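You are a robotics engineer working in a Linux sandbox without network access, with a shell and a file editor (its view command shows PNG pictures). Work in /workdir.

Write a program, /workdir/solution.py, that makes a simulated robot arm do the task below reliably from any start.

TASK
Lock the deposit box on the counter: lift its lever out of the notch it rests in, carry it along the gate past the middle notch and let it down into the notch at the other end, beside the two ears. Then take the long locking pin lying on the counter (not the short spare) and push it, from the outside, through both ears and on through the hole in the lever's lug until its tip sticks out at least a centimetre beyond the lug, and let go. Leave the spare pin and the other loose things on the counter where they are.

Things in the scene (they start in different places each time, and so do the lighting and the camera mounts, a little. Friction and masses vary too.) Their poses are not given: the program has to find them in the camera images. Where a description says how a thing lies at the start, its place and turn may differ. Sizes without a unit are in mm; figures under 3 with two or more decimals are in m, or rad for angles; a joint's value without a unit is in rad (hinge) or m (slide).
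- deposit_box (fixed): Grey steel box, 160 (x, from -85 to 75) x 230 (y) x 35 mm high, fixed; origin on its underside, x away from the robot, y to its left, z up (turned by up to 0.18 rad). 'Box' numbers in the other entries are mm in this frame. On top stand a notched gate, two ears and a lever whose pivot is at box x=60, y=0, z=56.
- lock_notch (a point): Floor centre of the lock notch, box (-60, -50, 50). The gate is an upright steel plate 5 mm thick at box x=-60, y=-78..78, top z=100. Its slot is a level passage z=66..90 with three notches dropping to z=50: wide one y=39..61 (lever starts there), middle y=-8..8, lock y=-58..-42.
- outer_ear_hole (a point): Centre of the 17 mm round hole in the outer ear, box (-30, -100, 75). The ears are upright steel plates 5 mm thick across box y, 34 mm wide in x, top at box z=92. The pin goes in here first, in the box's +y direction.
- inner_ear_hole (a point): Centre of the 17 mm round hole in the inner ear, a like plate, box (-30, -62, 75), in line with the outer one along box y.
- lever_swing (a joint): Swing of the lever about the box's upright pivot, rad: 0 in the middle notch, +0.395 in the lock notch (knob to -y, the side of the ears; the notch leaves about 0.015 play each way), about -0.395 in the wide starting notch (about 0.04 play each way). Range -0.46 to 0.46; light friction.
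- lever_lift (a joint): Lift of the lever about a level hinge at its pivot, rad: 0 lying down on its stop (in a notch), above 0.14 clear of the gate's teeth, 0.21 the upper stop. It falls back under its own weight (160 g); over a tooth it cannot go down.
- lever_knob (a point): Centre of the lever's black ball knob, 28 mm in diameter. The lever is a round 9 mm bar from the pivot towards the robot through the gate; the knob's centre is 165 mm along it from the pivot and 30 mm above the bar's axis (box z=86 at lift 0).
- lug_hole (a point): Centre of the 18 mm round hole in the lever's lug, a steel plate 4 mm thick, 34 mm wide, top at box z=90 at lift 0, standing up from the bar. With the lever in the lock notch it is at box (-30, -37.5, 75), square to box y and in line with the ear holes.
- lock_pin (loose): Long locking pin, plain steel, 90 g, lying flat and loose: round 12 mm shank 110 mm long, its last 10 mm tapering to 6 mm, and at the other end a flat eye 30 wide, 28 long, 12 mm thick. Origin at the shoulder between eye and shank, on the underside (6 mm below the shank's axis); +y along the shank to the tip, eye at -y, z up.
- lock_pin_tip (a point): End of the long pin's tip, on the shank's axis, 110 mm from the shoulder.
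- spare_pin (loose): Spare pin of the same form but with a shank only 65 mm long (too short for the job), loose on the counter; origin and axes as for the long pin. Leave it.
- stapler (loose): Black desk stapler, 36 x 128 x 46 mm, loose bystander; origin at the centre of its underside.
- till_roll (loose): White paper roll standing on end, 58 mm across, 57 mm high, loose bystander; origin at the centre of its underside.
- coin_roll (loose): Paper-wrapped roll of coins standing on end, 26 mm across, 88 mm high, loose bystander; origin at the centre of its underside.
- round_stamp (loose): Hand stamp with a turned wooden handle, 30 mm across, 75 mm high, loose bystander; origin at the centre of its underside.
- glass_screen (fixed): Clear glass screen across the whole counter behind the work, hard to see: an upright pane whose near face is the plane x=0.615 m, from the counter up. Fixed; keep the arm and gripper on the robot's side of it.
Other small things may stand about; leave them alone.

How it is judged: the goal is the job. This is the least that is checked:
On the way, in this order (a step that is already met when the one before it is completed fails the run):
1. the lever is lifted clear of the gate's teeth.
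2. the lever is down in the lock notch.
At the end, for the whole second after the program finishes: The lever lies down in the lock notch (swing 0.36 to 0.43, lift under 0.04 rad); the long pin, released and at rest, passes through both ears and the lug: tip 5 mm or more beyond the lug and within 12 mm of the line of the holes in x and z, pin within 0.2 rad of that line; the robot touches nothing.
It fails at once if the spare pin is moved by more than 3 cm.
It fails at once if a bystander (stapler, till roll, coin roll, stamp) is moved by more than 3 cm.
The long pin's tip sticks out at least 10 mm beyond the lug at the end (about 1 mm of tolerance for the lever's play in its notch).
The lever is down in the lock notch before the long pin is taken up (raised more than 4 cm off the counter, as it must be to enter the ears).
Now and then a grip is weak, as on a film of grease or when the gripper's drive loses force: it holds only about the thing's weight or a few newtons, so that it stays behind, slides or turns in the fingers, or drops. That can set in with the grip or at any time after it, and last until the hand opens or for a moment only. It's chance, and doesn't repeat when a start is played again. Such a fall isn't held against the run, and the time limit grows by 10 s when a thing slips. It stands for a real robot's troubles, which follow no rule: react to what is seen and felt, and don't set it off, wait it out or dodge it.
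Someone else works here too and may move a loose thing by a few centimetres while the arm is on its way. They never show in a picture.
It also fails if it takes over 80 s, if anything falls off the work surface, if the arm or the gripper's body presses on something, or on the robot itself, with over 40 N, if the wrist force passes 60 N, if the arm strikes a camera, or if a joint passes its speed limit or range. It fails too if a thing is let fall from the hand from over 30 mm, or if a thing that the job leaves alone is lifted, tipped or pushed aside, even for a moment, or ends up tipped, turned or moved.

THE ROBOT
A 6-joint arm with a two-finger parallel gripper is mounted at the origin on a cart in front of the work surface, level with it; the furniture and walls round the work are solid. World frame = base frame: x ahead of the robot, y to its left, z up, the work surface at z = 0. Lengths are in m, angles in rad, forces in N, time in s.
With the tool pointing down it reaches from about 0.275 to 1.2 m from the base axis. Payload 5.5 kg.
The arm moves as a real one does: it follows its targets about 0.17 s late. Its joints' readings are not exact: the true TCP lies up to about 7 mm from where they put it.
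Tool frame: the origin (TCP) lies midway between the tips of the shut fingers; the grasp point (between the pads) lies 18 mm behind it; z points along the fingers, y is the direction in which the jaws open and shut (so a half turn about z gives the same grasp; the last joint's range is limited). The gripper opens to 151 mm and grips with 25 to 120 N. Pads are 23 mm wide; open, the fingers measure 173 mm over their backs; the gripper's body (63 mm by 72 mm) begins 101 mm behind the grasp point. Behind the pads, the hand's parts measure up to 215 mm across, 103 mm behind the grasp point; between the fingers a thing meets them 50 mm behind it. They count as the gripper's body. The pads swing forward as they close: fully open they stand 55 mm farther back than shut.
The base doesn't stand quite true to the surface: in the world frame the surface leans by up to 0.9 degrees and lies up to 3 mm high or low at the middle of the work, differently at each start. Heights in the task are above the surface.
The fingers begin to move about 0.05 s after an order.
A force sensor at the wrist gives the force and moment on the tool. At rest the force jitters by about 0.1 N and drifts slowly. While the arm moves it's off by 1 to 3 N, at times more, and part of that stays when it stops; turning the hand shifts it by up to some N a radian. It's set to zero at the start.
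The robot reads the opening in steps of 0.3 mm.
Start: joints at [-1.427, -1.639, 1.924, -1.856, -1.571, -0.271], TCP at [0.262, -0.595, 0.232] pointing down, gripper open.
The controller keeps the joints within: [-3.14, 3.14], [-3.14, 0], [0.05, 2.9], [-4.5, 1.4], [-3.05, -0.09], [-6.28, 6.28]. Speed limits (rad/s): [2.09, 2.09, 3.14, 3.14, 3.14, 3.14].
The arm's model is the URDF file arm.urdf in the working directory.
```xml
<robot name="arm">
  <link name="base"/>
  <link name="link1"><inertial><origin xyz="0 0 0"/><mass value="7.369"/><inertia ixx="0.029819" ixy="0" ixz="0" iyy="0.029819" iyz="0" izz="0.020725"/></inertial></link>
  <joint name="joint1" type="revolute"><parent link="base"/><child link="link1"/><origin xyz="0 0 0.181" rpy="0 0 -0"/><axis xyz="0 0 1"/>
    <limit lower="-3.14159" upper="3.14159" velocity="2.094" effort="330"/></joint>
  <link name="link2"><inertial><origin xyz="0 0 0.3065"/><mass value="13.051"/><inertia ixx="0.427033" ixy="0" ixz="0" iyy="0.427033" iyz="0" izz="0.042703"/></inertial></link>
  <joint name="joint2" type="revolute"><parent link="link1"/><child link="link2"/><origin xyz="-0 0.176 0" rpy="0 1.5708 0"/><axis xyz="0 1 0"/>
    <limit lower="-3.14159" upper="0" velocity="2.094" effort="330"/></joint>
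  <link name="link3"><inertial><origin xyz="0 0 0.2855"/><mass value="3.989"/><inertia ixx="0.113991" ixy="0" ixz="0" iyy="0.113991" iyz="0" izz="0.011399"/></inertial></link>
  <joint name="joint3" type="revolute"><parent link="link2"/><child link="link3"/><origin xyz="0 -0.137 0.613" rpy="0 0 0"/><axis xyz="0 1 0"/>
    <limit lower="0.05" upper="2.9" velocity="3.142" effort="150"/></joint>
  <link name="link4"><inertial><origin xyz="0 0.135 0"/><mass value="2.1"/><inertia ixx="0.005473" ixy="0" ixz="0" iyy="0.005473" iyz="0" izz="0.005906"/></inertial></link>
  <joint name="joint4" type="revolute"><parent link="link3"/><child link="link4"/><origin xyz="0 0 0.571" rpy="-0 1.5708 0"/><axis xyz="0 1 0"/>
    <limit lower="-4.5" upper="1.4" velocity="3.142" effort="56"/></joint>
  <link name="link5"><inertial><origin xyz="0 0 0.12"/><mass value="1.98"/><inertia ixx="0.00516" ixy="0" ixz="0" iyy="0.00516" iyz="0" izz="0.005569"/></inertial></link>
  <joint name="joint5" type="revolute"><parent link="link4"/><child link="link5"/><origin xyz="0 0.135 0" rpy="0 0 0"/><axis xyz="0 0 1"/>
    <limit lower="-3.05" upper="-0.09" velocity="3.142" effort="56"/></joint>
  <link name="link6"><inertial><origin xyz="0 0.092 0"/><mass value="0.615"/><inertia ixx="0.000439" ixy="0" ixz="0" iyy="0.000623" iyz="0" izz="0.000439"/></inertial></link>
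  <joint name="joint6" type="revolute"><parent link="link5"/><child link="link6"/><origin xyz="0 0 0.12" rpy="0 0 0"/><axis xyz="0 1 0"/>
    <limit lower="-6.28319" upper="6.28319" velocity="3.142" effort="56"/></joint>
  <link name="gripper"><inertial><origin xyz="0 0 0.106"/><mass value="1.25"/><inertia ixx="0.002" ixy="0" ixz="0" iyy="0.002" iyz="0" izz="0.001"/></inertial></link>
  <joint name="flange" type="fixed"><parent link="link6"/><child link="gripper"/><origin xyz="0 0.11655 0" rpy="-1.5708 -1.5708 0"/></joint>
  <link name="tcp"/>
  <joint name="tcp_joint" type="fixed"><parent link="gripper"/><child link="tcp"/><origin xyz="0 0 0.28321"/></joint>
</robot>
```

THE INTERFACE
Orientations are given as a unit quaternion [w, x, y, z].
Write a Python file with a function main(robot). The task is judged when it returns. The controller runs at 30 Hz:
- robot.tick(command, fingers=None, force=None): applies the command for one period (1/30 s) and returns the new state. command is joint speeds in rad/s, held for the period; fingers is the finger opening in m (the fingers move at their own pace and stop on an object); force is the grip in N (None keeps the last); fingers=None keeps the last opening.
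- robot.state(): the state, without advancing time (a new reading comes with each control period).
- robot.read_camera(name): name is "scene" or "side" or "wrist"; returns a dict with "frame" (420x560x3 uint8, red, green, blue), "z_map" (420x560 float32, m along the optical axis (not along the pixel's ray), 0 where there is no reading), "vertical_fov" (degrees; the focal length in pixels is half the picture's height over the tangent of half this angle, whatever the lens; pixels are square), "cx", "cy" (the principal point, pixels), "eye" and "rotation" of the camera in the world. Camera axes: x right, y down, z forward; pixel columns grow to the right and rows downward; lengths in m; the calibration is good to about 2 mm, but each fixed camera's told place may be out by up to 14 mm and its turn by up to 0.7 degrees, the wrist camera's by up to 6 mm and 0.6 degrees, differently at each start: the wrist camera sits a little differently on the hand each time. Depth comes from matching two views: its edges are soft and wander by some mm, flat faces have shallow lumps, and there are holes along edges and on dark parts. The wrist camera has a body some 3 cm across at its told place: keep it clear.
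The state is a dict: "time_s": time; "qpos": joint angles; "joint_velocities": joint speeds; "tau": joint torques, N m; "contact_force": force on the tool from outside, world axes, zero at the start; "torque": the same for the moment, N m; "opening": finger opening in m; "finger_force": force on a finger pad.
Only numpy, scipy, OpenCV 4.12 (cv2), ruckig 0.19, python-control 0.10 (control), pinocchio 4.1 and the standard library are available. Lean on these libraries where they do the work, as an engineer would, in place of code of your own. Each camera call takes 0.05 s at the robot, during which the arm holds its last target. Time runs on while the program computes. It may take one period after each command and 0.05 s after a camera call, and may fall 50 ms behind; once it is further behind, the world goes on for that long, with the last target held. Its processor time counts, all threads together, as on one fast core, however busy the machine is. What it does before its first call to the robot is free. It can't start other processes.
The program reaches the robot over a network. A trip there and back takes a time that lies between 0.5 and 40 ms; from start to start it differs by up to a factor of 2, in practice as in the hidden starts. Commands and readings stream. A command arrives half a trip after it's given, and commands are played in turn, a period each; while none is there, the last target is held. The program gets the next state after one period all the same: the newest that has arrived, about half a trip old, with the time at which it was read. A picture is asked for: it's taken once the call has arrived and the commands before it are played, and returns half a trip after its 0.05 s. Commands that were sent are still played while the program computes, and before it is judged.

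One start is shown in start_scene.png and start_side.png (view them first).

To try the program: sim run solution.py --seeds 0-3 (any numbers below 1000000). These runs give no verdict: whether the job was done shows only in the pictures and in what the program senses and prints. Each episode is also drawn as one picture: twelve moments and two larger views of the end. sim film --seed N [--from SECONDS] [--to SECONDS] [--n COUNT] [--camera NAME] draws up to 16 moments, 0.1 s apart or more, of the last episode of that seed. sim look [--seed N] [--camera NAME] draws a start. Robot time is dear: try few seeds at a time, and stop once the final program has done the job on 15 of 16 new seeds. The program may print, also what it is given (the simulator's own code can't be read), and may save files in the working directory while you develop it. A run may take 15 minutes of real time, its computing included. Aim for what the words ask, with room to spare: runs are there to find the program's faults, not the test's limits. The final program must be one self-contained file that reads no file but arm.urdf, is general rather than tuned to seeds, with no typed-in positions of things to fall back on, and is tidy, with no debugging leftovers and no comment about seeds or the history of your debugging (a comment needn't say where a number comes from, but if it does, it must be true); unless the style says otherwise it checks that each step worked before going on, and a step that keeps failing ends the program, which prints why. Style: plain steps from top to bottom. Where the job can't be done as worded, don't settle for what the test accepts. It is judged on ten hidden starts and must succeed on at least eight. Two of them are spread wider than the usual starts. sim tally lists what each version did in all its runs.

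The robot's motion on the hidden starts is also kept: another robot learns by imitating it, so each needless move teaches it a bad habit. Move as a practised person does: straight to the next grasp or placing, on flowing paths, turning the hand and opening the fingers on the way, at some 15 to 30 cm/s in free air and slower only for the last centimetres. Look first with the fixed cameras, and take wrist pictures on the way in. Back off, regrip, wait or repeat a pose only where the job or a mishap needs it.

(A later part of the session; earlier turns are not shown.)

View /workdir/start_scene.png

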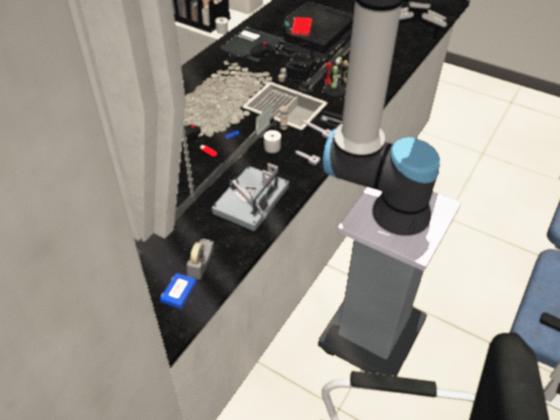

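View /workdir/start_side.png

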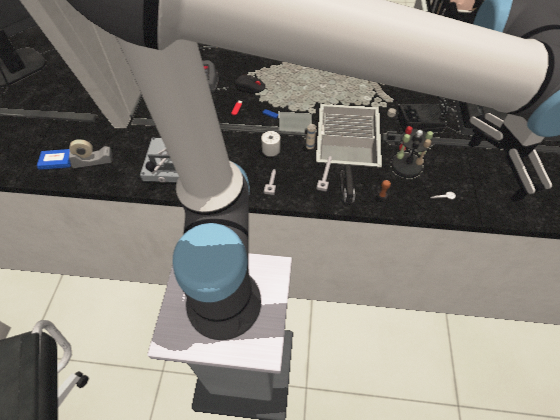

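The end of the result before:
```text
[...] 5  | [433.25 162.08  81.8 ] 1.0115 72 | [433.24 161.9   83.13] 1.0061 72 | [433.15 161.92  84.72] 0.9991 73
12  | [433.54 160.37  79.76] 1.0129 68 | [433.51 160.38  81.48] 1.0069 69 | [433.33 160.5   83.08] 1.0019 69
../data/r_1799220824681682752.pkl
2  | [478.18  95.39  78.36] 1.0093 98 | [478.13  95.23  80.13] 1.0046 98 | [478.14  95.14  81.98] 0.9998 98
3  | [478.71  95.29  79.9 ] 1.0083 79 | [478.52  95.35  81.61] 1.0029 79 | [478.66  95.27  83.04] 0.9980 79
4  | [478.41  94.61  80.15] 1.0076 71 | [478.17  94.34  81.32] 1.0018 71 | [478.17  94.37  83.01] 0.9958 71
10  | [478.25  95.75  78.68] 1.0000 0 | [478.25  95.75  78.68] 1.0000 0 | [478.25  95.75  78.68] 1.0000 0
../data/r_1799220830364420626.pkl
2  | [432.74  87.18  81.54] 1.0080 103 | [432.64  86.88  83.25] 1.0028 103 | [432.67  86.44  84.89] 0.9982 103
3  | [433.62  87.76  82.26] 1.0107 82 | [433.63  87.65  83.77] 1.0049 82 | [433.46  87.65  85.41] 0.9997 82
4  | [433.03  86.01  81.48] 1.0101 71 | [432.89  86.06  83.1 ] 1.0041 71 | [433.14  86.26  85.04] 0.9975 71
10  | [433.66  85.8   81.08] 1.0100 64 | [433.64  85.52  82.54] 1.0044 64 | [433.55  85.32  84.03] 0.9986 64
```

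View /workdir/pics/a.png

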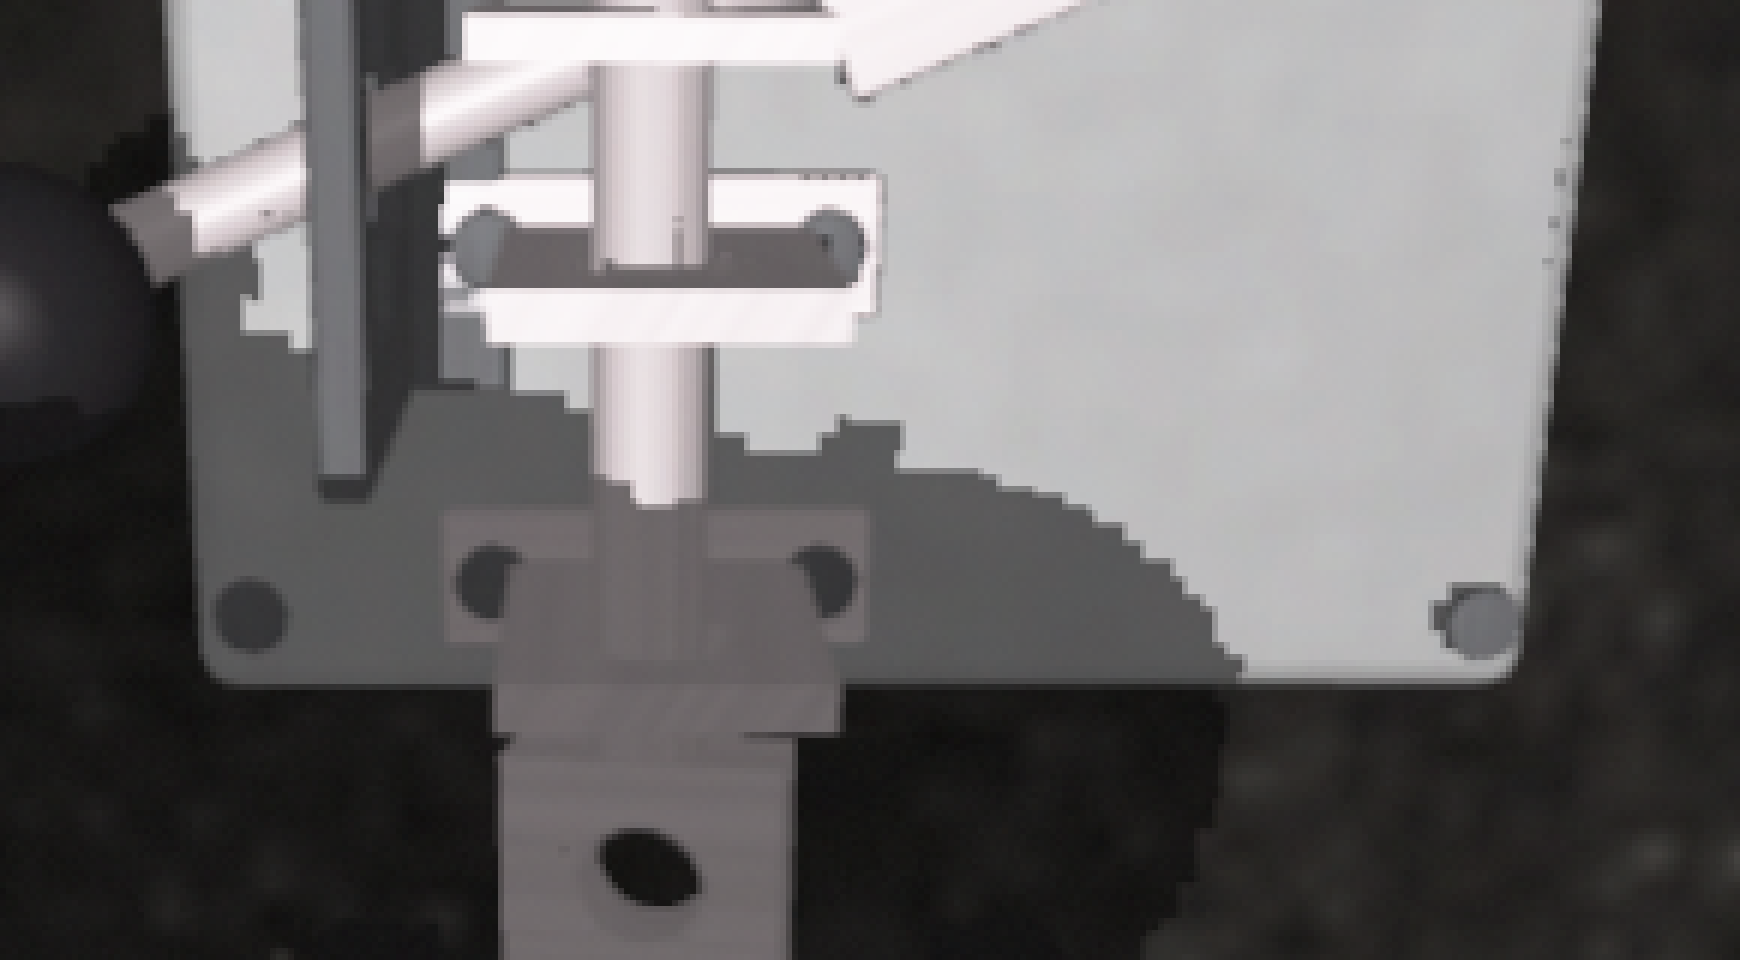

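```bash
cd /workdir/dev; cat > src.py <<'E'
"""Lock the deposit box: carry its lever to the lock notch, then push the long pin through ears and lug.

The scene camera finds the box roughly. Everything exact comes from the wrist camera, whose mount is
first calibrated against the outline of the open gripper.

Frames (all with z up):
  hand: origin at the TCP, x towards the wrist camera, y along the jaws.
  box:  as in the task.
  pin:  origin at the shoulder on the shank's axis, x towards the tip.
"""
import cv2
import numpy as np
import pinocchio
from numpy.linalg import inv, norm
from scipy.ndimage import map_coordinates
from scipy.spatial.transform import Rotation

cv2.setNumThreads(1)

MM = 0.001
DT = 1 / 30

# The things
GLASS_X = 0.615
BOX_LOW, BOX_HIGH = np.array([-85, -115, 0]) * MM, np.array([75, 115, 35]) * MM
LID_ROUNDING = 4 * MM
PIVOT = np.array([60, 0, 56]) * MM
KNOB = np.array([-165, 0, 30]) * MM            # from the pivot, at no swing and no lift
KNOB_RADIUS = 14 * MM
LOCK_SWING, CLEAR_LIFT = 0.395, 0.18
OUTER_HOLE = np.array([-30, -100, 75]) * MM
LUG_FAR_FACE = 64.5 * MM                       # from the outer hole, along the line of the holes
SHANK_LENGTH, SHANK_RADIUS, EYE_LENGTH = 110 * MM, 6 * MM, 28 * MM
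TIP = np.array([SHANK_LENGTH, 0, 0])

# Straight pieces of the wide open gripper's outline as the wrist camera sees it, measured from
# pictures: start and end (mm, hand frame) and number of sample points. The other side is its mirror.
GRIPPER_OUTLINE = [
    ((12.6, -14.7, 119.5), (12.6, -58.7, 104.8), 24),   # inner link
    ((5.3, -0.5, 122.0), (5.3, -6.0, 122.0), 6),        # body between the links
    ((20.3, -74.5, 122.6), (20.3, -46.5, 131.55), 20),  # outer link
    ((12.6, -8.3, 126.0), (12.6, -8.3, 123.5), 5),      # root of the inner link
    ((11.5, -82.5, 57.6), (11.5, -85.0, 57.6), 5),      # finger tip
    ((11.5, -84.8, 62.0), (11.5, -84.8, 88.0), 14),     # back of the finger
    ((-9.0, -75.45, 56.7), (9.0, -75.45, 56.7), 14),    # end of the pad
    ((-12.0, -75.45, 69.0), (-12.0, -75.45, 59.0), 8),  # far side of the pad
]

# The motion
FREE_SPEED, TURN_SPEED = 0.28, 1.6
RAMP = 0.6                                     # s to reach full speed
BLEND = 0.55                                   # s by which a descent overlaps the move before it
FORCE_LIMIT, FORCE_NOISE = 15.0, 3.0
GIVE = 0.0002                                  # m/s by which the hand gives way per N
OPENING = 42 * MM
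KNOB_GRIP, PIN_GRIP = 25.0, 40.0
KNOB_HOVER, PIN_HOVER, CARRY_HOVER = 75 * MM, 125 * MM, 34 * MM
PIN_GRASP = np.array([-12, 0, -5.5]) * MM      # the TCP in the pin's frame
STAND_OFF, HOME_DEPTH = 20 * MM, 100 * MM      # the tip before and beyond the outer hole
TRIES = 7


class Failure(Exception):
    """The job can't go on."""


class Mishap(Exception):
    """A step went wrong in a way that another try may mend."""


class Blocked(Mishap):
    """The hand met something."""


# ---------------------------------------------------------------- poses

def frame(position=(0, 0, 0), yaw=0.0, pitch=0.0, roll=0.0):
    pose = np.eye(4)
    pose[:3, :3] = pinocchio.rpy.rpyToMatrix(float(roll), float(pitch), float(yaw))
    pose[:3, 3] = position
    return pose


def coordinates(pose, near_yaw=0.0):
    """x, y, z, yaw, pitch and roll of a pose, with the yaw taken nearest to near_yaw."""
    roll, pitch, yaw = pinocchio.rpy.matrixToRpy(pose[:3, :3].copy())
    return np.r_[pose[:3, 3], near_yaw + (yaw - near_yaw + np.pi) % (2 * np.pi) - np.pi, pitch, roll]


def raised(pose, height):
    return frame((0, 0, height)) @ pose


def apply(pose, points):
    return np.asarray(points) @ pose[:3, :3].T + pose[:3, 3]


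def unit(vectors):
    return vectors / norm(vectors, axis=-1, keepdims=True)


def grid(*axes):
    return np.stack(np.meshgrid(*axes, indexing="ij"), -1).reshape(-1, len(axes))


# ---------------------------------------------------------------- pictures

def sample(image, pixels, order=1):
    """The image's values at (column, row) positions; NaN outside it."""
    return map_coordinates(image, [pixels[..., 1], pixels[..., 0]], order=order, cval=np.nan)


class View:
    """A picture with its camera's pose and its depth, both corrected as far as known."""

    def __init__(self, shot, mount_fix=np.eye(4), depth_gain=1.0, hand_in_camera=np.eye(4)):
        w, x, y, z = shot["rotation"]
        told = frame(shot["eye"])
        told[:3, :3] = Rotation.from_quat([x, y, z, w]).as_matrix()
        self.pose = told @ mount_fix
        self.eye = self.pose[:3, 3]
        self.hand = self.pose @ hand_in_camera
        self.grey = cv2.cvtColor(shot["frame"], cv2.COLOR_RGB2GRAY).astype(np.float32)
        self.depth = np.where(shot["z_map"] > 0, shot["z_map"] * depth_gain, np.nan).astype(np.float32)
        self.focal = self.grey.shape[0] / 2 / np.tan(np.radians(shot["vertical_fov"]) / 2)
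        self.centre = np.array([shot["cx"], shot["cy"]])

    def project(self, points):
        """Pixels and depths of world points."""
        local = (points - self.eye) @ self.pose[:3, :3]
        return local[..., :2] / local[..., 2:] * self.focal + self.centre, local[..., 2]

    def seen_along(self, points):
        """The surface points that the camera sees in the direction of the given ones."""
        pixels, depth = self.project(points)
        return self.eye + (points - self.eye) * (sample(self.depth, pixels, 0) / depth)[..., None]

    def cloud(self, step):
        rows, columns = np.mgrid[:self.grey.shape[0]:step, :self.grey.shape[1]:step]
        rays = np.dstack([(np.dstack([columns, rows]) - self.centre) / self.focal, np.ones(rows.shape)])
        points = apply(self.pose, rays * self.depth[::step, ::step, None]).reshape(-1, 3)
        return points[np.isfinite(points[:, 2])]

    def from_above(self, plane, xs, ys):
        """Brightness and height of what is seen towards a grid in a frame's z = 0 plane; NaN if unknown."""
        to_camera = (inv(self.pose) @ plane)[:3]
        lens = np.array([[self.focal, 0, self.centre[0]], [0, self.focal, self.centre[1]], [0, 0, 1]])
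        cells = np.array([[0, xs[1] - xs[0], xs[0]], [ys[1] - ys[0], 0, ys[0]], [0, 0, 0], [0, 0, 1]])
        grey, depth = (cv2.warpPerspective(image, lens @ to_camera @ cells, (len(ys), len(xs)), borderValue=np.nan,
                                           flags=cv2.INTER_LINEAR | cv2.WARP_INVERSE_MAP)
                       for image in (self.grey, self.depth))
        plane_depth = to_camera[2, 0] * xs[:, None] + to_camera[2, 1] * ys + to_camera[2, 3]
        return grey, apply(inv(plane), self.eye)[2] * (1 - depth / plane_depth)


def outline(pieces):
    """Sample points and directions of straight pieces (start, end, count).

    Each piece runs so that, in the picture, its darker side lies to the right.
    """
    points = [np.linspace(start, end, count) for start, end, count in pieces]
    directions = [np.tile(unit(run[-1] - run[0]), (len(run), 1)) for run in points]
    return np.vstack(points), np.vstack(directions)


def edge_normals(view, pose, points, directions):
    """Pixels of outline points and the unit steps from there towards the darker side."""
    pixels = view.project(apply(pose, points))[0]
    along = unit(view.project(apply(pose, points + directions * MM))[0] - pixels)
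    return pixels, along[:, ::-1] * [-1, 1]


def edge_offsets(view, pixels, normals, reach):
    """How far along each normal the clearest step from bright to dark lies; NaN if there is none."""
    steps = np.arange(-reach - 2, reach + 2.1, 0.5)
    profile = sample(view.grey, pixels[:, None] + normals[:, None] * steps[:, None])
    drop, steps = np.nan_to_num(profile[:, :-4] - profile[:, 4:]).clip(0), steps[2:-2]
    contrast = drop / (np.nan_to_num(profile[:, 4:]) + 15)
    weight = drop * (abs(steps - steps[contrast.argmax(1), None]) <= 2)
    clear = (contrast.max(1) > 0.35) & np.isfinite(profile).all(1)
    return np.where(clear, (weight * steps).sum(1) / (weight.sum(1) + 1e-9), np.nan)


def fit_model(view, pose, spread, edges, tops=None, reaches=(8, 5, 3, 2), gain_spread=1e-5):
    """Refine a model's pose so that its outline meets the picture's edges and its tops the depth.

    spread: how far the first pose may be out, along and about the model's axes.
    edges: outline points and directions. tops: points on faces that look along the model's z.
    reaches: how many pixels away an edge is looked for in each round.
    Returns the pose, the factor by which the depth must be scaled, and the number of matched edge points.
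    """
    points, directions = edges
    stiffness = np.diag(1 / np.r_[spread, gain_spread] ** 2)
    moved = np.zeros(7)
    for reach in reaches:
        pixels, normals = edge_normals(view, pose, points, directions)
        offsets = edge_offsets(view, pixels, normals, reach)
        depth = view.project(apply(pose, points))[1]
        pull = np.c_[normals * view.focal, -((pixels - view.centre) * normals).sum(1)] / depth[:, None]
        pull = pull @ view.pose[:3, :3].T @ pose[:3, :3]
        rows = np.c_[pull, np.cross(points, pull), np.zeros(len(points))] / 0.7
        errors = offsets / 0.7
        if tops is not None:
            seen = apply(inv(pose), view.seen_along(apply(pose, tops)))
            drop = seen[:, 2] - apply(inv(pose), view.eye)[2]
            up = np.tile([0, 0, 1.0], (len(tops), 1))
            rows = np.vstack([rows, np.c_[up, np.cross(seen, up), -drop] / MM])
            errors = np.r_[errors, (seen[:, 2] + drop * moved[6] - tops[:, 2]) / MM]
        rows, errors = rows[np.isfinite(errors)], errors[np.isfinite(errors)]
        step = np.zeros(7)
        for tolerance in (reach, reach / 2 + 0.5, 1.5, 1.5):
            weight = 1 / (1 + ((errors - rows @ step) / tolerance) ** 2) ** 2
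            step = np.linalg.solve(rows.T * weight @ rows + stiffness, rows.T * weight @ errors - stiffness @ moved)
        moved += step
        pose = pose @ pinocchio.SE3(pinocchio.exp3(step[3:6]), step[:3]).homogeneous
    return pose, 1 + moved[6], int((abs(offsets) < 1.5).sum())


def calibrate_mount(view, hand):
    """The correction to the wrist camera's told pose that puts the open gripper where it is seen."""
    mirror = np.array([1, -1, 1])
    pieces = [(np.array(start) * MM, np.array(end) * MM, count) for start, end, count in GRIPPER_OUTLINE]
    points, directions = outline(pieces + [(end * mirror, start * mirror, count) for start, end, count in pieces])
    normals = edge_normals(view, hand, points, directions)[1][::3]
    shifts = grid(*[np.arange(-7.5, 8, 1.5) * MM] * 3)
    pixels = view.project(apply(hand, points[::3] + shifts[:, None]))[0]
    shade = np.log(cv2.GaussianBlur(view.grey, (0, 0), 1.5) + 15)
    contrast = sample(shade, pixels - 4 * normals, 0) - sample(shade, pixels + 4 * normals, 0)
    rough = hand @ frame(shifts[np.nansum(contrast.clip(-1, 1), 1).argmax()])
    seen, _, matched = fit_model(view, rough, [5 * MM] * 3 + [0.005] * 3, (points, directions))
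    if matched < 0.3 * len(points):
        raise Failure("the wrist camera does not show the gripper clearly enough to be calibrated")
    return inv(view.pose) @ hand @ inv(seen) @ view.pose


def counter_plane(view, band=25 * MM):
    """A frame in the counter's surface, with its axes near those of the world."""
    points = view.cloud(6)
    points = points[(points[:, 0] > 0.3) & (points[:, 0] < GLASS_X) & (abs(points[:, 2]) < band)]
    if len(points) < 100:
        return np.eye(4)
    rows = np.c_[points[:, :2], np.ones(len(points))]
    errors = points[:, 2] - np.median(points[:, 2])
    for _ in range(6):
        weight = 1 / (1 + (errors / (2.5 * np.median(abs(errors)))) ** 2) ** 2
        plane = np.linalg.solve(rows.T * weight @ rows, rows.T * weight @ points[:, 2])
        errors = points[:, 2] - rows @ plane
    return frame((0, 0, plane[2]), 0, -plane[0], plane[1])


# ---------------------------------------------------------------- seeing the box and its lever

def find_box(view):
    """Rough pose of the box: a raised, bright patch of its size with lower, darker counter round it."""
    cell = 4 * MM
    xs, ys = np.arange(0.24, 0.72, cell), np.arange(-0.7, 0.7, cell)
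    counter = counter_plane(view, band=45 * MM)
    grey, height = view.from_above(counter @ frame((0, 0, BOX_HIGH[2])), xs, ys)
    bright = np.clip(np.nan_to_num(grey) / 40 - 1, 0, 1)
    likeness = np.where(np.isnan(height), bright / 2, bright * ((height > -20 * MM) & (height < 75 * MM)))
    offsets = grid(np.arange(-32, 33) * cell, np.arange(-40, 41) * cell, [0])
    half, best_score, best = (BOX_HIGH - BOX_LOW)[:2] / 2, 0.35, None
    for yaw in np.arange(-0.32, 0.33, 0.04):
        outside = (abs(apply(frame(yaw=-yaw), offsets)[:, :2]) - half).max(1).reshape(65, 81)
        inner, rim = outside < 0, (outside > 0) & (outside < 20 * MM)
        score = cv2.filter2D(likeness, -1, inner / inner.sum() - 0.7 * rim / rim.sum(), borderType=cv2.BORDER_CONSTANT)
        row, column = np.unravel_index(score.argmax(), score.shape)
        if score.max() > best_score:
            best_score, best = score.max(), frame((xs[row], ys[column], 0), yaw)
    if best is None:
        raise Failure("the deposit box is not to be seen")
    x, y, _, yaw = coordinates(counter @ best @ frame(-(BOX_LOW + BOX_HIGH) / 2))[:4]
    return frame((x, y, 0), yaw)


def lid_outline(eye):
    """Those rounded edges of the lid behind which an eye (box frame) sees the counter, not the box's side."""
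    (x0, y0, _), (x1, y1, z) = BOX_LOW, BOX_HIGH
    corners, pieces = np.array([(x0, y0, z), (x1, y0, z), (x1, y1, z), (x0, y1, z)]), []
    for start, end in zip(corners, np.roll(corners, -1, 0)):
        inward = np.cross([0, 0, 1], unit(end - start))
        slant = np.arctan2((eye - start) @ inward, eye[2] - z)
        if slant > -0.02:
            grazed = LID_ROUNDING * (inward * (1 - np.cos(slant)) + [0, 0, np.sin(slant) - 1])
            pieces.append((0.94 * start + 0.06 * end + grazed, 0.06 * start + 0.94 * end + grazed, 40))
    return outline(pieces)


def fit_box(view, box, spread, reaches, gain_spread=1e-5):
    lid = grid(np.linspace(-76, 66, 10) * MM, np.linspace(-106, 106, 14) * MM, [BOX_HIGH[2]])
    return fit_model(view, box, spread, lid_outline(apply(inv(box), view.eye)), lid, reaches, gain_spread)


def update_box(view, box):
    """The box's pose, corrected for what the arm's readings are out by in its present pose."""
    refined, _, matched = fit_box(view, box, [2 * MM] * 3 + [0.004] * 3, (8, 4, 2))
    print('box', sh(hole_line(refined)), matched)  #DEV
    return refined if matched >= 25 else box


def hole_line(box):
    """A frame in the outer ear's hole whose x runs through the other holes."""
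    return box @ frame(OUTER_HOLE, np.pi / 2)


def knob_centre(swing, lift):
    return apply(frame(PIVOT, swing, lift), KNOB)


def find_lever(view, box):
    """Swing and lift of the lever: the pair for which bar and knob best explain the depth."""
    bar = np.linspace((-35, 0, 0), (-145, 0, 0), 16) * MM
    ring = np.linspace(0, 2 * np.pi, 8, endpoint=False)[:, None]
    eye = apply(inv(box), view.eye)

    def best_of(swings, lifts):
        pairs = grid(swings, lifts)
        turns = Rotation.from_euler("ZY", pairs).as_matrix()
        knobs = (PIVOT + turns @ KNOB)[:, None]
        facing = unit(eye - knobs)
        side = unit(np.cross(facing, [1, 0, 0]))
        cap = knobs + KNOB_RADIUS * (0.8 * facing + 0.6 * (side * np.cos(ring) + np.cross(facing, side) * np.sin(ring)))
        ridge = PIVOT + bar @ turns.transpose(0, 2, 1) + [0, 0, 4 * MM]
        points = apply(box, np.concatenate([ridge, cap], 1))
        scores = np.nansum(1 / (1 + (norm(view.seen_along(points) - points, axis=2) / (3 * MM)) ** 2), 1)
        return *pairs[scores.argmax()], scores.max()

    swing, lift, _ = best_of(np.arange(-0.46, 0.47, 0.02), np.arange(0, 0.22, 0.02))
    swing, lift, score = best_of(swing + np.linspace(-0.024, 0.024, 13), lift + np.linspace(-0.02, 0.02, 9))
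    if score < 5:
        raise Failure("the lever is not to be seen")
    print('lever', round(swing, 3), round(lift, 3), round(score, 1))  #DEV
    return swing, max(lift, 0.0)


# ---------------------------------------------------------------- seeing the pin

def spot_pin(view, around, radius, whole=True):
    """Rough pose of the long pin on the counter with its eye near a point; None if it isn't seen.

    A pin is a bright eye with a hole from which a bright ridge runs out; only the long pin's ridge goes
    on beyond the length of the spare. Unless whole is asked for, that far part may be hidden.
    """
    cell, middle_height = 2 * MM, 10 * MM
    level = counter_plane(view) @ frame((0, 0, middle_height))
    x, y, _ = apply(inv(level), around)
    span = radius + 0.13
    xs, ys = np.arange(max(x - span, 0.26), min(x + span, GLASS_X + 0.03), cell), np.arange(y - span, y + span, cell)
    grey, height = view.from_above(level, xs, ys)
    hidden = np.isnan(grey) | (height > 14 * MM)
    if hidden.all():
        return None
    shade = np.log(np.nan_to_num(grey) + 10)
    shade = np.clip(shade - np.median(shade[~hidden]), 0, 1)
    shade[hidden | (height < -7 * MM)] = 0

    offset = np.hypot(*np.mgrid[-14:15, -14:15]) * cell
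    hole, ring, outside = offset < 4 * MM, abs(offset - 11.5 * MM) < 2.5 * MM, abs(offset - 25 * MM) < 3 * MM
    eyes = cv2.filter2D(shade, -1, ring / ring.sum() - 0.4 * hole / hole.sum() - outside / outside.sum())
    eyes[np.hypot(xs[:, None] - x, ys - y) > radius] = 0
    peaks = np.argwhere((eyes == cv2.dilate(eyes, np.ones((11, 11)))) & (eyes > 0.3))

    yaws = np.arange(0, 2 * np.pi, 0.035)
    along = np.c_[np.sin(yaws), np.cos(yaws)][:, None, None]
    stations = np.r_[np.arange(24, 68, 6), np.arange(88, 116, 4)] * MM
    rays = (along * stations[:, None, None] + along[..., ::-1] * [1, -1] * np.array([[-13], [0], [13]]) * MM) / cell
    shade[hidden] = np.nan
    best_score, best = 0.0, None
    for row, column in sorted(peaks, key=lambda peak: -eyes[tuple(peak)])[:8]:
        left, middle, right = np.moveaxis(sample(shade, rays + [column, row], 0), 2, 0)
        ridge = np.nan_to_num(middle - (np.fmin(left, right) + np.fmax(left, right)) / 2, nan=0.2)
        near, far = ridge[:, stations < 0.08], ridge[:, stations > 0.08]
        k = cv2.blur(np.tile(near.mean(1) + far.mean(1), 3), (1, 5))[len(yaws):-len(yaws)].argmax()
        is_long = (far[k] > 0.35).sum() >= 3 if whole else far[k].mean() > 0.15
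        score = eyes[row, column] + near[k].mean() + 2 * far[k].mean()
        if is_long and near[k].mean() > 0.35 and score > best_score:
            eye = level @ frame((xs[row], ys[column], SHANK_RADIUS - middle_height), yaws[k])
            best_score, best = score, eye @ frame((EYE_LENGTH / 2, 0, 0))
    print('spot', round(float(best_score), 2))  #DEV
    return best


def pin_outline(view, pin):
    """The pin's edges as the camera sees them: the shank's sides, its tip and the two ends of the eye."""
    eye = apply(inv(pin), view.eye)
    side = unit(np.array([0, eye[2], -eye[1]])) * SHANK_RADIUS
    start, end = np.array([8 * MM, 0, 0]), TIP - [12 * MM, 0, 0]
    back = SHANK_RADIUS if eye[0] > -EYE_LENGTH else -SHANK_RADIUS
    shoulder = SHANK_RADIUS if eye[0] < 0 else -SHANK_RADIUS
    return outline([(start - side, end - side, 24), (end + side, start + side, 24), (TIP - side / 4, TIP + side / 4, 3),
                    ((-EYE_LENGTH, 11 * MM, back), (-EYE_LENGTH, -11 * MM, back), 8),
                    ((0, -13 * MM, shoulder), (0, -9 * MM, shoulder), 3),
                    ((0, 9 * MM, shoulder), (0, 13 * MM, shoulder), 3)])


def refine_lying_pin(view, pin):
    """The exact pose of a pin that lies flat, from its edges, if enough of them show."""
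    spread = [8 * MM, 8 * MM, 1e-5, 1e-5, 1e-5, 0.08]
    refined, _, matched = fit_model(view, pin, spread, pin_outline(view, pin), reaches=(8, 5, 3, 2))
    print('pin', sh(refined), matched)  #DEV
    return refined if matched >= 25 else pin


def pin_tops(count):
    """Points on top of the pin's shank and eye."""
    shank = grid(np.linspace(10, 97, count) * MM, [0], [SHANK_RADIUS - 0.5 * MM])
    return np.vstack([shank, grid(np.array([-24, -4]) * MM, np.array([-9, 0, 9]) * MM, [SHANK_RADIUS])])


def match_pin(view, base, heights, yaws, pitches, slides, sideways):
    """The pose of a pin that need not lie flat; None if it isn't there.

    Every pose that is raised and turned from base and then slid along its own axis is tried against
    the depth: the pin's top must be there, and the space behind its eye and beside its shank empty.
    sideways: how far the pin may lie to the side of the best of these poses.
    """
    tops = pin_tops(11)
    empty = np.array([(x, y, 3) for x in (8, 30, 60) for y in (-13, 13)] + [(-35, -8, 6), (-35, 8, 6)]) * MM
    tries = grid(heights, yaws, pitches, slides)
    turns = Rotation.from_euler("ZY", tries[:, 1:3]).as_matrix()
    origins = turns[:, :, 0] * tries[:, 3:] + tries[:, :1] * [0, 0, 1]
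    pixels, depth = view.project(apply(base, np.vstack([tops, empty]) @ turns.transpose(0, 2, 1) + origins[:, None]))
    agreement = 1 / (1 + ((sample(view.depth, pixels, 0) - depth) / (3 * MM)) ** 2)
    scores = (np.nan_to_num(agreement[:, :len(tops)], nan=0.3).mean(1)
              - 0.6 * np.nan_to_num(agreement[:, len(tops):]).mean(1))
    print('match', round(scores.max(), 2))  #DEV
    if scores.max() < 0.45:
        return None
    pin = base @ frame(origins[scores.argmax()], *tries[scores.argmax(), 1:3])
    spread = [3 * MM, sideways, 3 * MM, 1e-5, 0.04, sideways / SHANK_LENGTH]
    return fit_model(view, pin, spread, pin_outline(view, pin), pin_tops(60), (5, 3, 2))[0]


def pin_in_hand(view):
    """The pin's pose in the hand's frame; None if it isn't seen there."""
    pin = match_pin(view, view.hand, np.arange(-9, 10, 3) * MM, [0], np.arange(-0.4, 1.9, 0.04),
                    np.arange(0, 28, 3) * MM, 0.3 * MM)
    print('held', None if pin is None else sh(inv(view.hand) @ pin))  #DEV
    return None if pin is None else inv(view.hand) @ pin


def pin_in_ears(view, box):
    """The pose of a pin that rests in the outer ear or further in; None if there is none."""
    return match_pin(view, hole_line(box), [-2.5 * MM], np.arange(-0.32, 0.33, 0.04), np.arange(-0.6, 0.1, 0.04),
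                     np.arange(4 * MM - SHANK_LENGTH, 0, 3 * MM), 2 * MM)


def tip_depth(pin, box):
    """How far the pin reaches beyond the middle of the outer ear."""
    return SHANK_LENGTH - apply(inv(pin), hole_line(box)[:3, 3])[0]


def is_threaded(pin, box):
    """Whether the pin's shank passes through the outer ear's hole."""
    along, *aside = apply(inv(pin), hole_line(box)[:3, 3])
    return 0 < along < SHANK_LENGTH - 2 * MM and norm(aside) < 8 * MM


def free_place(views, wanted):
    """The pose nearest to the wanted one in which the pin can lie with room for the fingers; or None."""
    cell = 5 * MM
    xs, ys = np.arange(0.3, GLASS_X - 0.02, cell), wanted[1, 3] + np.arange(-0.35, 0.35, cell)
    bare = np.any([abs(view.from_above(counter_plane(view), xs, ys)[1]) < 5 * MM for view in views], 0)
    bare = cv2.medianBlur(bare.astype(np.uint8), 3)
    room = cv2.distanceTransform(np.pad(bare, 1), cv2.DIST_L2, 5)[1:-1, 1:-1] * cell
    tries = grid(np.arange(-0.15, 0.16, 0.01), np.arange(-0.2, 0.21, 0.01), np.arange(-1.2, 1.3, 0.2))
    tips, yaws = apply(wanted, TIP)[:2] + tries[:, :2], coordinates(wanted)[3] + tries[:, 2]
    headings = np.c_[np.cos(yaws), np.sin(yaws)]
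    fits = np.ones(len(tries), bool)
    for behind_tip, needed in np.array([(-15, 15), (10, 18), (35, 18), (60, 25), (90, 38), (122, 42)]) * MM:
        cells = (tips - behind_tip * headings - [xs[0], ys[0]]) / cell
        fits &= sample(room, cells[:, ::-1], 0) >= needed
    if not fits.any():
        return None
    k = np.where(fits, norm(tries * [1, 1, 0.04], axis=1), np.inf).argmin()
    return frame((*tips[k], wanted[2, 3]), yaws[k]) @ frame(-TIP)


# ---------------------------------------------------------------- the arm

def progress(time, duration):
    """Share of a stroke done: it speeds up and slows down smoothly, and cruises if it is long."""
    ramp, time = min(RAMP, duration / 2), np.clip(time, 0, duration)

    def ramped(t):
        return (t - ramp / np.pi * np.sin(np.pi * t / ramp)) / 2 if t < ramp else t - ramp / 2

    cruise = duration - ramp
    return ramped(time) / cruise if time < duration / 2 else 1 - ramped(duration - time) / cruise


def duration_of(shift, speed=FREE_SPEED):
    """Time for a stroke over a shift in (x, y, z, yaw, pitch, roll)."""
    cruise = max(norm(shift[:3]) / speed, norm(shift[3:]) / TURN_SPEED)
    return max(0.4, cruise + RAMP if cruise > RAMP else 2 * np.sqrt(cruise * RAMP))


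def sideways_size(shift):
    """About how far a shift moves the fingers, height apart."""
    return norm(shift * [1, 1, 0, 0.06, 0.06, 0.06])


class Arm:
    """Moves the hand by overlapping strokes, so that one movement flows into the next."""

    def __init__(self, robot):
        self.model = pinocchio.buildModelFromUrdf("arm.urdf")
        self.data = self.model.createData()
        self.tcp = self.model.getFrameId("tcp")
        self.robot = robot
        self.state = robot.state()
        self.joints = np.array(self.state["qpos"])
        self.rest = coordinates(self.hand)     # the target, without the strokes still under way
        self.strokes = []                      # (path, start, duration); path maps 0..1 to a shift
        self.clock = 0.0
        self.fingers, self.grip = None, None
        self.force_zero, self.grip_felt = np.zeros(3), None
        self.mount_fix, self.depth_gain, self.hand_in_camera = np.eye(4), 1.0, np.eye(4)
        self.views = []

    def forward(self, joints):
        pinocchio.framesForwardKinematics(self.model, self.data, joints)
        return self.data.oMf[self.tcp].homogeneous @ np.diag([1.0, -1, -1, 1])

    @property
    def hand(self):
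        return self.forward(np.array(self.state["qpos"]))

    @property
    def goal(self):
        return self.rest + sum(path(1.0) for path, _, _ in self.strokes)

    @property
    def time_left(self):
        return max([start + duration - self.clock for _, start, duration in self.strokes], default=0.0)

    def look(self):
        self.views.append(View(self.robot.read_camera("wrist"), self.mount_fix, self.depth_gain, self.hand_in_camera))
        return self.views[-1]

    def calibrate_camera(self):
        """Find where the wrist camera really sits. The hand must be still and wide open."""
        view = View(self.robot.read_camera("wrist"))
        self.mount_fix = calibrate_mount(view, self.hand)
        self.hand_in_camera = inv(view.pose @ self.mount_fix) @ self.hand

    def shift_to(self, pose):
        """The shift from the present goal to a pose, by the shorter turn that the last joint allows."""
        return coordinates(pose, np.clip(self.goal[3], -2.0, 2.0)) - self.goal

    def stroke(self, shift, duration=None):
        """Add a straight stroke to those under way."""
        shift = np.r_[shift, np.zeros(6 - len(shift))]
        self.curve(lambda s: s * shift, duration or duration_of(shift))

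    def curve(self, place, duration, delay=0.0):
        """Add a stroke with the shape of place(0..1), a function that gives hand coordinates."""
        start = place(0.0)
        self.strokes.append((lambda s: place(s) - start, self.clock + delay, duration))

    def tick(self):
        self.clock += DT
        self.rest = self.rest + sum(path(1.0) for path, start, duration in self.strokes if start + duration <= self.clock)
        self.strokes = [stroke for stroke in self.strokes if stroke[1] + stroke[2] > self.clock]
        target = self.rest + sum(path(progress(self.clock - start, duration)) for path, start, duration in self.strokes)
        wanted, joints = frame(target[:3], *target[3:]), self.joints
        for _ in range(3):
            now = self.forward(joints)
            error = np.r_[wanted[:3, 3] - now[:3, 3], pinocchio.log3(wanted[:3, :3] @ now[:3, :3].T)]
            jacobian = pinocchio.computeFrameJacobian(self.model, self.data, joints, self.tcp, pinocchio.LOCAL_WORLD_ALIGNED)
            joints = joints + np.linalg.solve(jacobian, error)
        speeds = (joints - self.joints) / DT
        speeds /= max(1.0, (abs(speeds) / (0.85 * self.model.velocityLimit)).max())
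        self.joints = self.joints + speeds * DT
        self.state = self.robot.tick(speeds, self.fingers, self.grip)

    def run(self, seconds, force_limit=FORCE_LIMIT, give=np.zeros((3, 3))):
        """Go on for a while; stop short with a Mishap if the hand meets something or its grip changes.

        give: a matrix that says in which directions the hand gives way to the force on it.
        """
        for _ in range(round(seconds / DT)):
            self.tick()
            force = self.state["contact_force"] - self.force_zero
            if norm(force) > force_limit:
                self.halt(coast=0.0)
                raise Blocked("the hand met something")
            if self.grip_felt is not None and (abs(self.feel() - self.grip_felt) > [1.5 * MM, 5.0]).any():
                self.halt()
                raise Mishap("the grip slipped")
            self.rest[:3] += GIVE * DT * (1 - FORCE_NOISE / max(norm(force), FORCE_NOISE)) * (give @ force)

    def finish(self, early=0.0, **checks):
        """Run the strokes until `early` seconds before their end."""
        self.run(self.time_left - early, **checks)

    def halt(self, coast=0.08):
        """Drop the strokes and stop the hand where it will be in `coast` seconds."""
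        yaw = self.rest[3] + sum(path(progress(self.clock - start, duration))[3] for path, start, duration in self.strokes)
        self.rest = coordinates(self.forward(self.state["qpos"] + coast * self.state["joint_velocities"]), yaw)
        self.strokes, self.grip_felt = [], None
        for _ in range(6):
            self.tick()

    def zero_force(self):
        self.force_zero = np.array(self.state["contact_force"])

    def feel(self):
        return np.array([self.state["opening"], self.state["finger_force"]])

    def watch_grip(self):
        """From now on, until the hand stops short or opens, any change in the grip is a Mishap."""
        self.grip_felt = self.feel()

    @property
    def is_holding(self):
        """Whether the shut fingers have something as wide as the knob or the pin's eye between them."""
        return self.fingers == 0 and 22 * MM < self.state["opening"] < 33 * MM

    @property
    def is_firm(self):
        return self.is_holding and self.state["finger_force"] > 0.6 * self.grip

    def open(self):
        self.fingers, self.grip_felt = OPENING, None
        for _ in range(30):
            self.tick()
            if self.state["opening"] > OPENING - 3 * MM:
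                break

    def close(self, grip):
        """Shut the fingers until they stop."""
        self.zero_force()
        self.fingers, self.grip = 0.0, grip
        openings = []
        while len(openings) < 8 or (openings[-4] - openings[-1] > 0.4 * MM and len(openings) < 45):
            self.run(DT, force_limit=np.inf, give=np.eye(3))
            openings.append(self.state["opening"])


def travel(arm, pose):
    """Start a move to a pose: first up if it lies higher, then over, bowed away from the glass if need be."""
    def reach_ahead(place):
        return place[0] + max(0.125 * np.cos(place[3]), 0.06)

    shift, delay = arm.shift_to(pose), 0.0
    if shift[2] > 10 * MM:
        arm.stroke([0, 0, shift[2]])
        shift[2], delay = 0.0, 0.45 * arm.time_left
    start = arm.goal
    limit = max(GLASS_X - 20 * MM, reach_ahead(start), reach_ahead(start + shift))
    bow = max(0, *[(reach_ahead(start + s * shift) - limit) / (4 * s * (1 - s)) for s in np.arange(0.1, 1, 0.1)])
    arm.curve(lambda s: s * shift - 4 * s * (1 - s) * np.array([bow, 0, 0, 0, 0, 0]), duration_of(shift), delay)


# ---------------------------------------------------------------- step 1: over to the box

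def knob_grasp(box, swing, lift):
    """The hand's pose with the knob between its pads, set a little back to keep clear of the gate."""
    return box @ frame(knob_centre(swing, lift), swing) @ frame((-3 * MM, 0, -18 * MM))


def go_to_box(arm, box):
    """Swing over the counter to above the knob; returns the exact box and the long pin, if it showed."""
    shift = arm.shift_to(raised(knob_grasp(box, -LOCK_SWING, 0), KNOB_HOVER))
    duration = duration_of(shift)
    arm.curve(lambda s: s * shift + 4 * s * (1 - s) * np.array([0.07, 0, 0.03, 0, 0, 0]), duration)
    for share_left in (0.62, 0.48, 0.36):
        arm.finish(early=share_left * duration)
        view = arm.look()
        pin = spot_pin(view, view.eye + [0, 0.08, 0], 0.3)
        if pin is not None:
            break
    arm.fingers = OPENING
    arm.finish(early=0.75)
    box, arm.depth_gain, matched = fit_box(arm.look(), box, [0.02, 0.02, 0.01, 0.02, 0.02, 0.06],
                                           (30, 20, 10, 5, 3, 2), gain_spread=0.005)
    print('box', sh(hole_line(box)), round(arm.depth_gain, 4), matched)  #DEV
    if matched < 40:
        raise Failure("the wrist camera does not show the box where the scene camera saw it")
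    arm.stroke(arm.shift_to(raised(knob_grasp(box, -LOCK_SWING, 0), KNOB_HOVER)), 0.7)
    arm.finish(early=BLEND)
    return box, pin


# ---------------------------------------------------------------- step 2: the lever

def grip_knob(arm, box, swing, lift):
    """Come down on the knob from above it and grip it; returns the box and the lever's lift."""
    shift = arm.shift_to(knob_grasp(box, swing, lift))
    arm.stroke(shift, max(0.95, duration_of(shift, 0.11)))
    arm.run(BLEND)
    view = arm.look()
    box = update_box(view, box)
    swing, lift = find_lever(view, box)
    arm.stroke(arm.shift_to(knob_grasp(box, swing, lift)), 0.4)
    arm.finish()
    arm.close(KNOB_GRIP)
    if not arm.is_holding:
        raise Mishap("the fingers missed the knob")
    return box, lift


def carry_lever(arm, box, lift):
    """Lift the held lever, swing it along the gate and let it down into the lock notch."""
    x, y, hand_height = apply(inv(box), arm.goal[:3]) - PIVOT
    swing = np.arctan2(-y, -x)
    knob_over_hand = knob_centre(swing, lift)[2] - PIVOT[2] - hand_height

    def arc(start, end):
        return lambda s: coordinates(knob_grasp(box, *(np.array(start) + s * np.subtract(end, start))))

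    def check_knob():
        view = arm.look()
        knob = knob_centre(*find_lever(view, box))
        if knob[2] < apply(inv(box), view.hand[:3, 3])[2] + knob_over_hand - 4 * MM:
            arm.halt()
            raise Mishap("the knob has sunk in the fingers")

    arm.watch_grip()
    if abs(LOCK_SWING - swing) > 0.01:
        arm.curve(arc((swing, lift), (swing, CLEAR_LIFT)), 0.7)
        arm.curve(arc((swing, CLEAR_LIFT), (LOCK_SWING, CLEAR_LIFT)), 0.7 + 1.4 * abs(LOCK_SWING - swing), delay=0.4)
        arm.run(0.65, give=np.eye(3))
        check_knob()
        arm.finish(early=0.2, give=np.eye(3))
        check_knob()
        lift = CLEAR_LIFT
    arm.curve(arc((LOCK_SWING, lift), (LOCK_SWING, 0.015)), 0.8)
    arm.finish(early=-0.05, give=np.eye(3))


def is_locked(swing, lift):
    return swing > LOCK_SWING - 0.05 and lift < 0.04


def lock_lever(arm, box):
    swing, lift = -LOCK_SWING, 0.0
    for _ in range(TRIES):
        try:
            if not arm.is_holding:
                box, lift = grip_knob(arm, box, swing, lift)
            carry_lever(arm, box, lift)
        except Mishap as trouble:
            print("Lever:", trouble)
            if arm.is_firm and not isinstance(trouble, Blocked):
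                swing, lift = find_lever(arm.look(), box)
                if lift > 0.135 and apply(inv(arm.hand) @ box, knob_centre(swing, lift))[2] > 10 * MM:
                    continue
        arm.open()
        view = arm.look()
        box = update_box(view, box)
        swing, lift = find_lever(view, box)
        arm.zero_force()
        if is_locked(swing, lift):
            return box
        if norm(arm.shift_to(knob_grasp(box, swing, lift))[:2]) > 12 * MM:
            travel(arm, raised(knob_grasp(box, swing, 0), KNOB_HOVER))
            arm.finish(early=BLEND / 2)
    raise Failure("the lever would not go into the lock notch")


# ---------------------------------------------------------------- step 3: the pin

def search_pin(arm, around):
    """Look down on the counter at a point, then to either side of it, until the long pin shows."""
    half_hidden = None
    for aside in (0.0, -0.17, 0.17, -0.34):
        place = np.array([np.clip(around[0], 0.38, 0.47), around[1] + aside, 0.2])
        travel(arm, frame(place, arm.goal[3]))
        arm.finish()
        view = arm.look()
        pin = spot_pin(view, place, 0.3)
        if pin is not None:
            return pin
        if half_hidden is None:
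            half_hidden = spot_pin(view, around, 0.12, whole=False)
    if half_hidden is None:
        raise Failure("the long pin is not to be found")
    return half_hidden


def sight_pin(arm, pin):
    """A fresh pose of the pin on the counter, which someone may have moved."""
    view = arm.look()
    seen = spot_pin(view, apply(pin, (-EYE_LENGTH / 2, 0, 0)), 0.07, whole=False)
    if seen is None:
        arm.halt()
        raise Mishap("the pin is not where it was")
    return refine_lying_pin(view, seen)


def reach_lying_pin(arm, pin):
    """Bring the open fingers down round the eye of the pin on the counter; returns where the pin lies."""
    grasp = frame(PIN_GRASP)
    shift = arm.shift_to(pin @ grasp)
    if sideways_size(shift) > 8 * MM or shift[2] < -50 * MM:
        travel(arm, raised(pin @ grasp, PIN_HOVER))
        arm.finish(early=BLEND)
        arm.stroke([0, 0, -PIN_HOVER], 1.6)
        arm.run(0.3)
        pin = sight_pin(arm, pin)
        arm.stroke(arm.shift_to(pin @ grasp), 0.6)
        arm.finish(early=0.55)
    pin = sight_pin(arm, pin)
    if sideways_size(arm.shift_to(pin @ grasp)) > 5 * MM:
        arm.halt()
        arm.stroke(arm.shift_to(pin @ grasp) * [1, 1, 0, 1, 1, 1])
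        arm.finish(early=0.15)
    shift = arm.shift_to(pin @ grasp)
    arm.stroke(shift, duration_of(shift, 0.1))
    arm.finish(early=-0.05)
    return pin


def reach_threaded_pin(arm, pin):
    """Bring the open fingers round the eye of a pin that was left part of the way in."""
    travel(arm, pin @ frame(PIN_GRASP + [0, 0, 35 * MM]))
    arm.finish(early=0.15)
    arm.stroke(arm.shift_to(pin @ frame(PIN_GRASP)), 1.0)
    arm.finish(early=-0.05)


def grip_eye(arm):
    """Grip the pin's eye; returns the pin's pose in the hand."""
    arm.close(PIN_GRIP)
    if not arm.is_holding:
        raise Mishap("the fingers missed the pin's eye")
    return frame(-PIN_GRASP)


def check_hold(arm, view, held):
    """The pin's exact pose in the hand, provided that it hasn't moved there."""
    seen = pin_in_hand(view)
    if seen is None or norm(apply(seen, TIP) - apply(held, TIP)) > 4 * MM:
        arm.halt()
        raise Mishap("the pin has moved in the fingers")
    return seen


def hand_for(box, held, depth):
    """The hand's pose that puts the held pin on the line of the holes, its tip at a depth."""
    return hole_line(box) @ frame((depth - SHANK_LENGTH, 0, 0)) @ inv(held)


def carry_pin(arm, box, held):
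    """Lift the pin over what stands about and bring its tip before the outer ear."""
    before_ear = hand_for(box, held, -STAND_OFF)
    arm.watch_grip()
    if norm(arm.shift_to(before_ear)[:4] * [1, 1, 0.5, 0.12]) > 30 * MM:
        travel(arm, raised(before_ear, CARRY_HOVER))
        arm.run(0.5, force_limit=2 * FORCE_LIMIT)
        held = check_hold(arm, arm.look(), held)
        if arm.time_left > BLEND + 0.9:
            arm.run((arm.time_left - BLEND) / 2 + 0.2)
            held = check_hold(arm, arm.look(), held)
        arm.finish(early=BLEND)
    arm.stroke(arm.shift_to(before_ear), BLEND + 0.25)
    arm.finish(early=0.3)
    held = check_hold(arm, arm.look(), held)
    arm.stroke(arm.shift_to(hand_for(box, held, -STAND_OFF)), 0.4)
    return held


def level_pin(arm, box, held):
    """Turn a threaded pin about the outer hole until it lies on the line of the holes."""
    pin = arm.hand @ held
    along = frame((tip_depth(pin, box) - SHANK_LENGTH, 0, 0))
    askew = coordinates(inv(hole_line(box)) @ pin @ inv(along))

    def place(s):
        left = (1 - s) * askew
        return coordinates(hole_line(box) @ frame(left[:3], *left[3:]) @ along @ inv(held), np.pi / 2)

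    arm.watch_grip()
    arm.curve(place, 0.4 + 2.5 * norm(askew[3:]))
    arm.finish(give=np.eye(3))


def push_pin(arm, box, held):
    """Push the pin home along the line of the holes, giving way sideways to what it touches."""
    axis = hole_line(box)[:3, 0]
    sideways, between_ears = np.eye(3) - np.outer(axis, axis), 24 * MM
    arm.zero_force()
    if arm.shift_to(hand_for(box, held, between_ears))[:3] @ axis > 10 * MM:
        arm.stroke(arm.shift_to(hand_for(box, held, between_ears)), 1.3)
        arm.finish(early=0.4, give=sideways)
        view = arm.look()
        held, box = check_hold(arm, view, held), update_box(view, box)
        arm.stroke(arm.shift_to(hand_for(box, held, between_ears)), 0.4)
    shift = arm.shift_to(hand_for(box, held, HOME_DEPTH))
    arm.stroke(shift, duration_of(shift, 0.07))
    arm.finish(early=-0.05, give=sideways)


def look_at_ears_again(arm, box, held):
    """After a blocked push: draw the pin out, measure the box from above the ears and come back."""
    arm.stroke(arm.shift_to(hand_for(box, held, -STAND_OFF)), 1.4)
    arm.finish(force_limit=3 * FORCE_LIMIT, give=np.eye(3))
    travel(arm, raised(hand_for(box, held, 70 * MM), 45 * MM))
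    arm.finish()
    box = fit_box(arm.look(), box, [6 * MM] * 3 + [0.01] * 3, (16, 8, 4, 2))[0]
    travel(arm, raised(hand_for(box, held, -STAND_OFF), 45 * MM))
    arm.finish(early=0.15)
    return box


def lay_pin_down(arm, held, came_from):
    """Lay a pin that has turned in the fingers on bare counter: tip first, then back and down."""
    def drop_angle():
        x, _, z = apply(held, TIP)
        return np.arctan2(-z, x) + arm.goal[4]

    length = norm(apply(held, TIP))
    tip = apply(arm.hand @ held, TIP)
    place = frame((*tip[:2], came_from[2, 3]), arm.goal[3]) @ frame(-TIP)
    if norm(arm.hand[:2, 3] - apply(came_from, PIN_GRASP)[:2]) < 25 * MM:
        place = came_from
    elif (bare := free_place(arm.views, place)) is not None:
        place = bare
    else:
        place = came_from
    eye_clear = inv(held)[2, 3] + 7 * MM

    def pose_at(angle):
        lead = length * (1 - np.cos(angle)) + 8 * MM * angle
        return place @ frame((SHANK_LENGTH - length + lead, 0, eye_clear + length * np.sin(angle)))

    angle = np.clip(drop_angle(), 0.0, np.pi / 2)
    tip_shift = apply(pose_at(angle), (length * np.cos(angle), 0, 0)) - tip
    if norm(tip_shift[:2]) > 30 * MM:
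        travel(arm, raised(pose_at(angle), 0.11 + length * (1 - np.sin(angle))))
        arm.finish()
        held = pin_in_hand(arm.look())
        if held is None:
            return
        angle = np.clip(drop_angle(), 0.0, np.pi / 2)
    shift = arm.shift_to(pose_at(angle))
    arm.stroke(shift, duration_of(shift, 0.15))
    arm.finish(early=0.15)
    arm.curve(lambda s: coordinates(pose_at((1 - s) * angle), coordinates(place)[3]), 0.4 + 1.6 * angle)
    arm.finish(early=-0.1, give=np.eye(3))


def mend_hold(arm, box, came_from):
    """After a mishap: the pin's pose in the hand if it is fit to go on with. If not, the pin is laid down."""
    if not arm.is_holding:
        return None
    earlier = pin_in_hand(arm.look())
    arm.run(0.15, force_limit=np.inf)
    held = pin_in_hand(arm.look())
    if held is None or not arm.is_holding:
        return None
    if is_threaded(arm.hand @ held, box):
        return held
    is_still = earlier is not None and norm(apply(held, TIP) - apply(earlier, TIP)) < 2 * MM
    if is_still and arm.is_firm and abs(coordinates(held)[4]) < 0.35 and inv(held)[2, 3] < 0:
        return held
    try:
        lay_pin_down(arm, held, came_from)
    except Blocked:
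        print("Pin: it touched down early")
    return None


def find_pin_again(arm, box):
    """Open the hand and see where the pin is now."""
    arm.open()
    if arm.hand[2, 3] > 30 * MM and arm.hand[2, 3] < 0.1:
        arm.stroke([0, 0, 55 * MM])
        arm.finish(force_limit=3 * FORCE_LIMIT)
    arm.zero_force()
    view = arm.look()
    pin = pin_in_ears(view, box)
    if pin is None:
        pin = spot_pin(view, arm.hand[:3, 3], 0.15)
    return search_pin(arm, apply(arm.hand, (20 * MM, 0, 0))) if pin is None else pin


def lock_with_pin(arm, box, pin):
    if pin is None:
        pin = search_pin(arm, arm.views[0].eye + [0, 0.2, 0])
    came_from, held = pin, None
    for _ in range(TRIES):
        try:
            if held is None:
                if is_threaded(pin, box):
                    reach_threaded_pin(arm, pin)
                else:
                    came_from = reach_lying_pin(arm, pin)
                held = grip_eye(arm)
            if is_threaded(arm.hand @ held, box):
                level_pin(arm, box, held)
            else:
                held = carry_pin(arm, box, held)
            push_pin(arm, box, held)
        except Mishap as trouble:
            print("Pin:", trouble)
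            held = mend_hold(arm, box, came_from)
            if held is not None:
                at_ears = norm(apply(arm.hand @ held, TIP) - hole_line(box)[:3, 3]) < LUG_FAR_FACE + 10 * MM
                if isinstance(trouble, Blocked) and at_ears:
                    box = look_at_ears_again(arm, box, held)
                continue
        pin, held = find_pin_again(arm, box), None
        print('end', sh(inv(hole_line(box)) @ pin), tip_depth(pin, box) - LUG_FAR_FACE)  #DEV
        if is_threaded(pin, box) and tip_depth(pin, box) > LUG_FAR_FACE + 18 * MM:
            return pin
    raise Failure("the pin would not go through the ears and the lug")


def main(robot):
    arm = Arm(robot)
    try:
        box = find_box(View(robot.read_camera("scene")))
        arm.calibrate_camera()
        box, pin = go_to_box(arm, box)
        box = lock_lever(arm, box)
        pin = lock_with_pin(arm, box, pin)
        if not is_locked(*find_lever(arm.views[-1], box)):
            raise Failure("the pin is in, but the lever is not down in the lock notch")
        print(f"Locked: the pin's tip stands {(tip_depth(pin, box) - LUG_FAR_FACE) / MM:.0f} mm beyond the lug.")
    except (Failure, Mishap) as reason:
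        arm.halt()
        print("Stopped:", reason)
def sh(T): return ' '.join('%.1f' % x for x in coordinates(T)*[1e3,1e3,1e3,57.3,57.3,57.3])  #DEV
E
cat > build.sh <<'E'
cd /workdir/dev; cat src.py logwrap.py > try.py; grep -v '#DEV' src.py > ../solution.py
E
sh build.sh; cd ..; sim run dev/try.py --seeds 5-10
```

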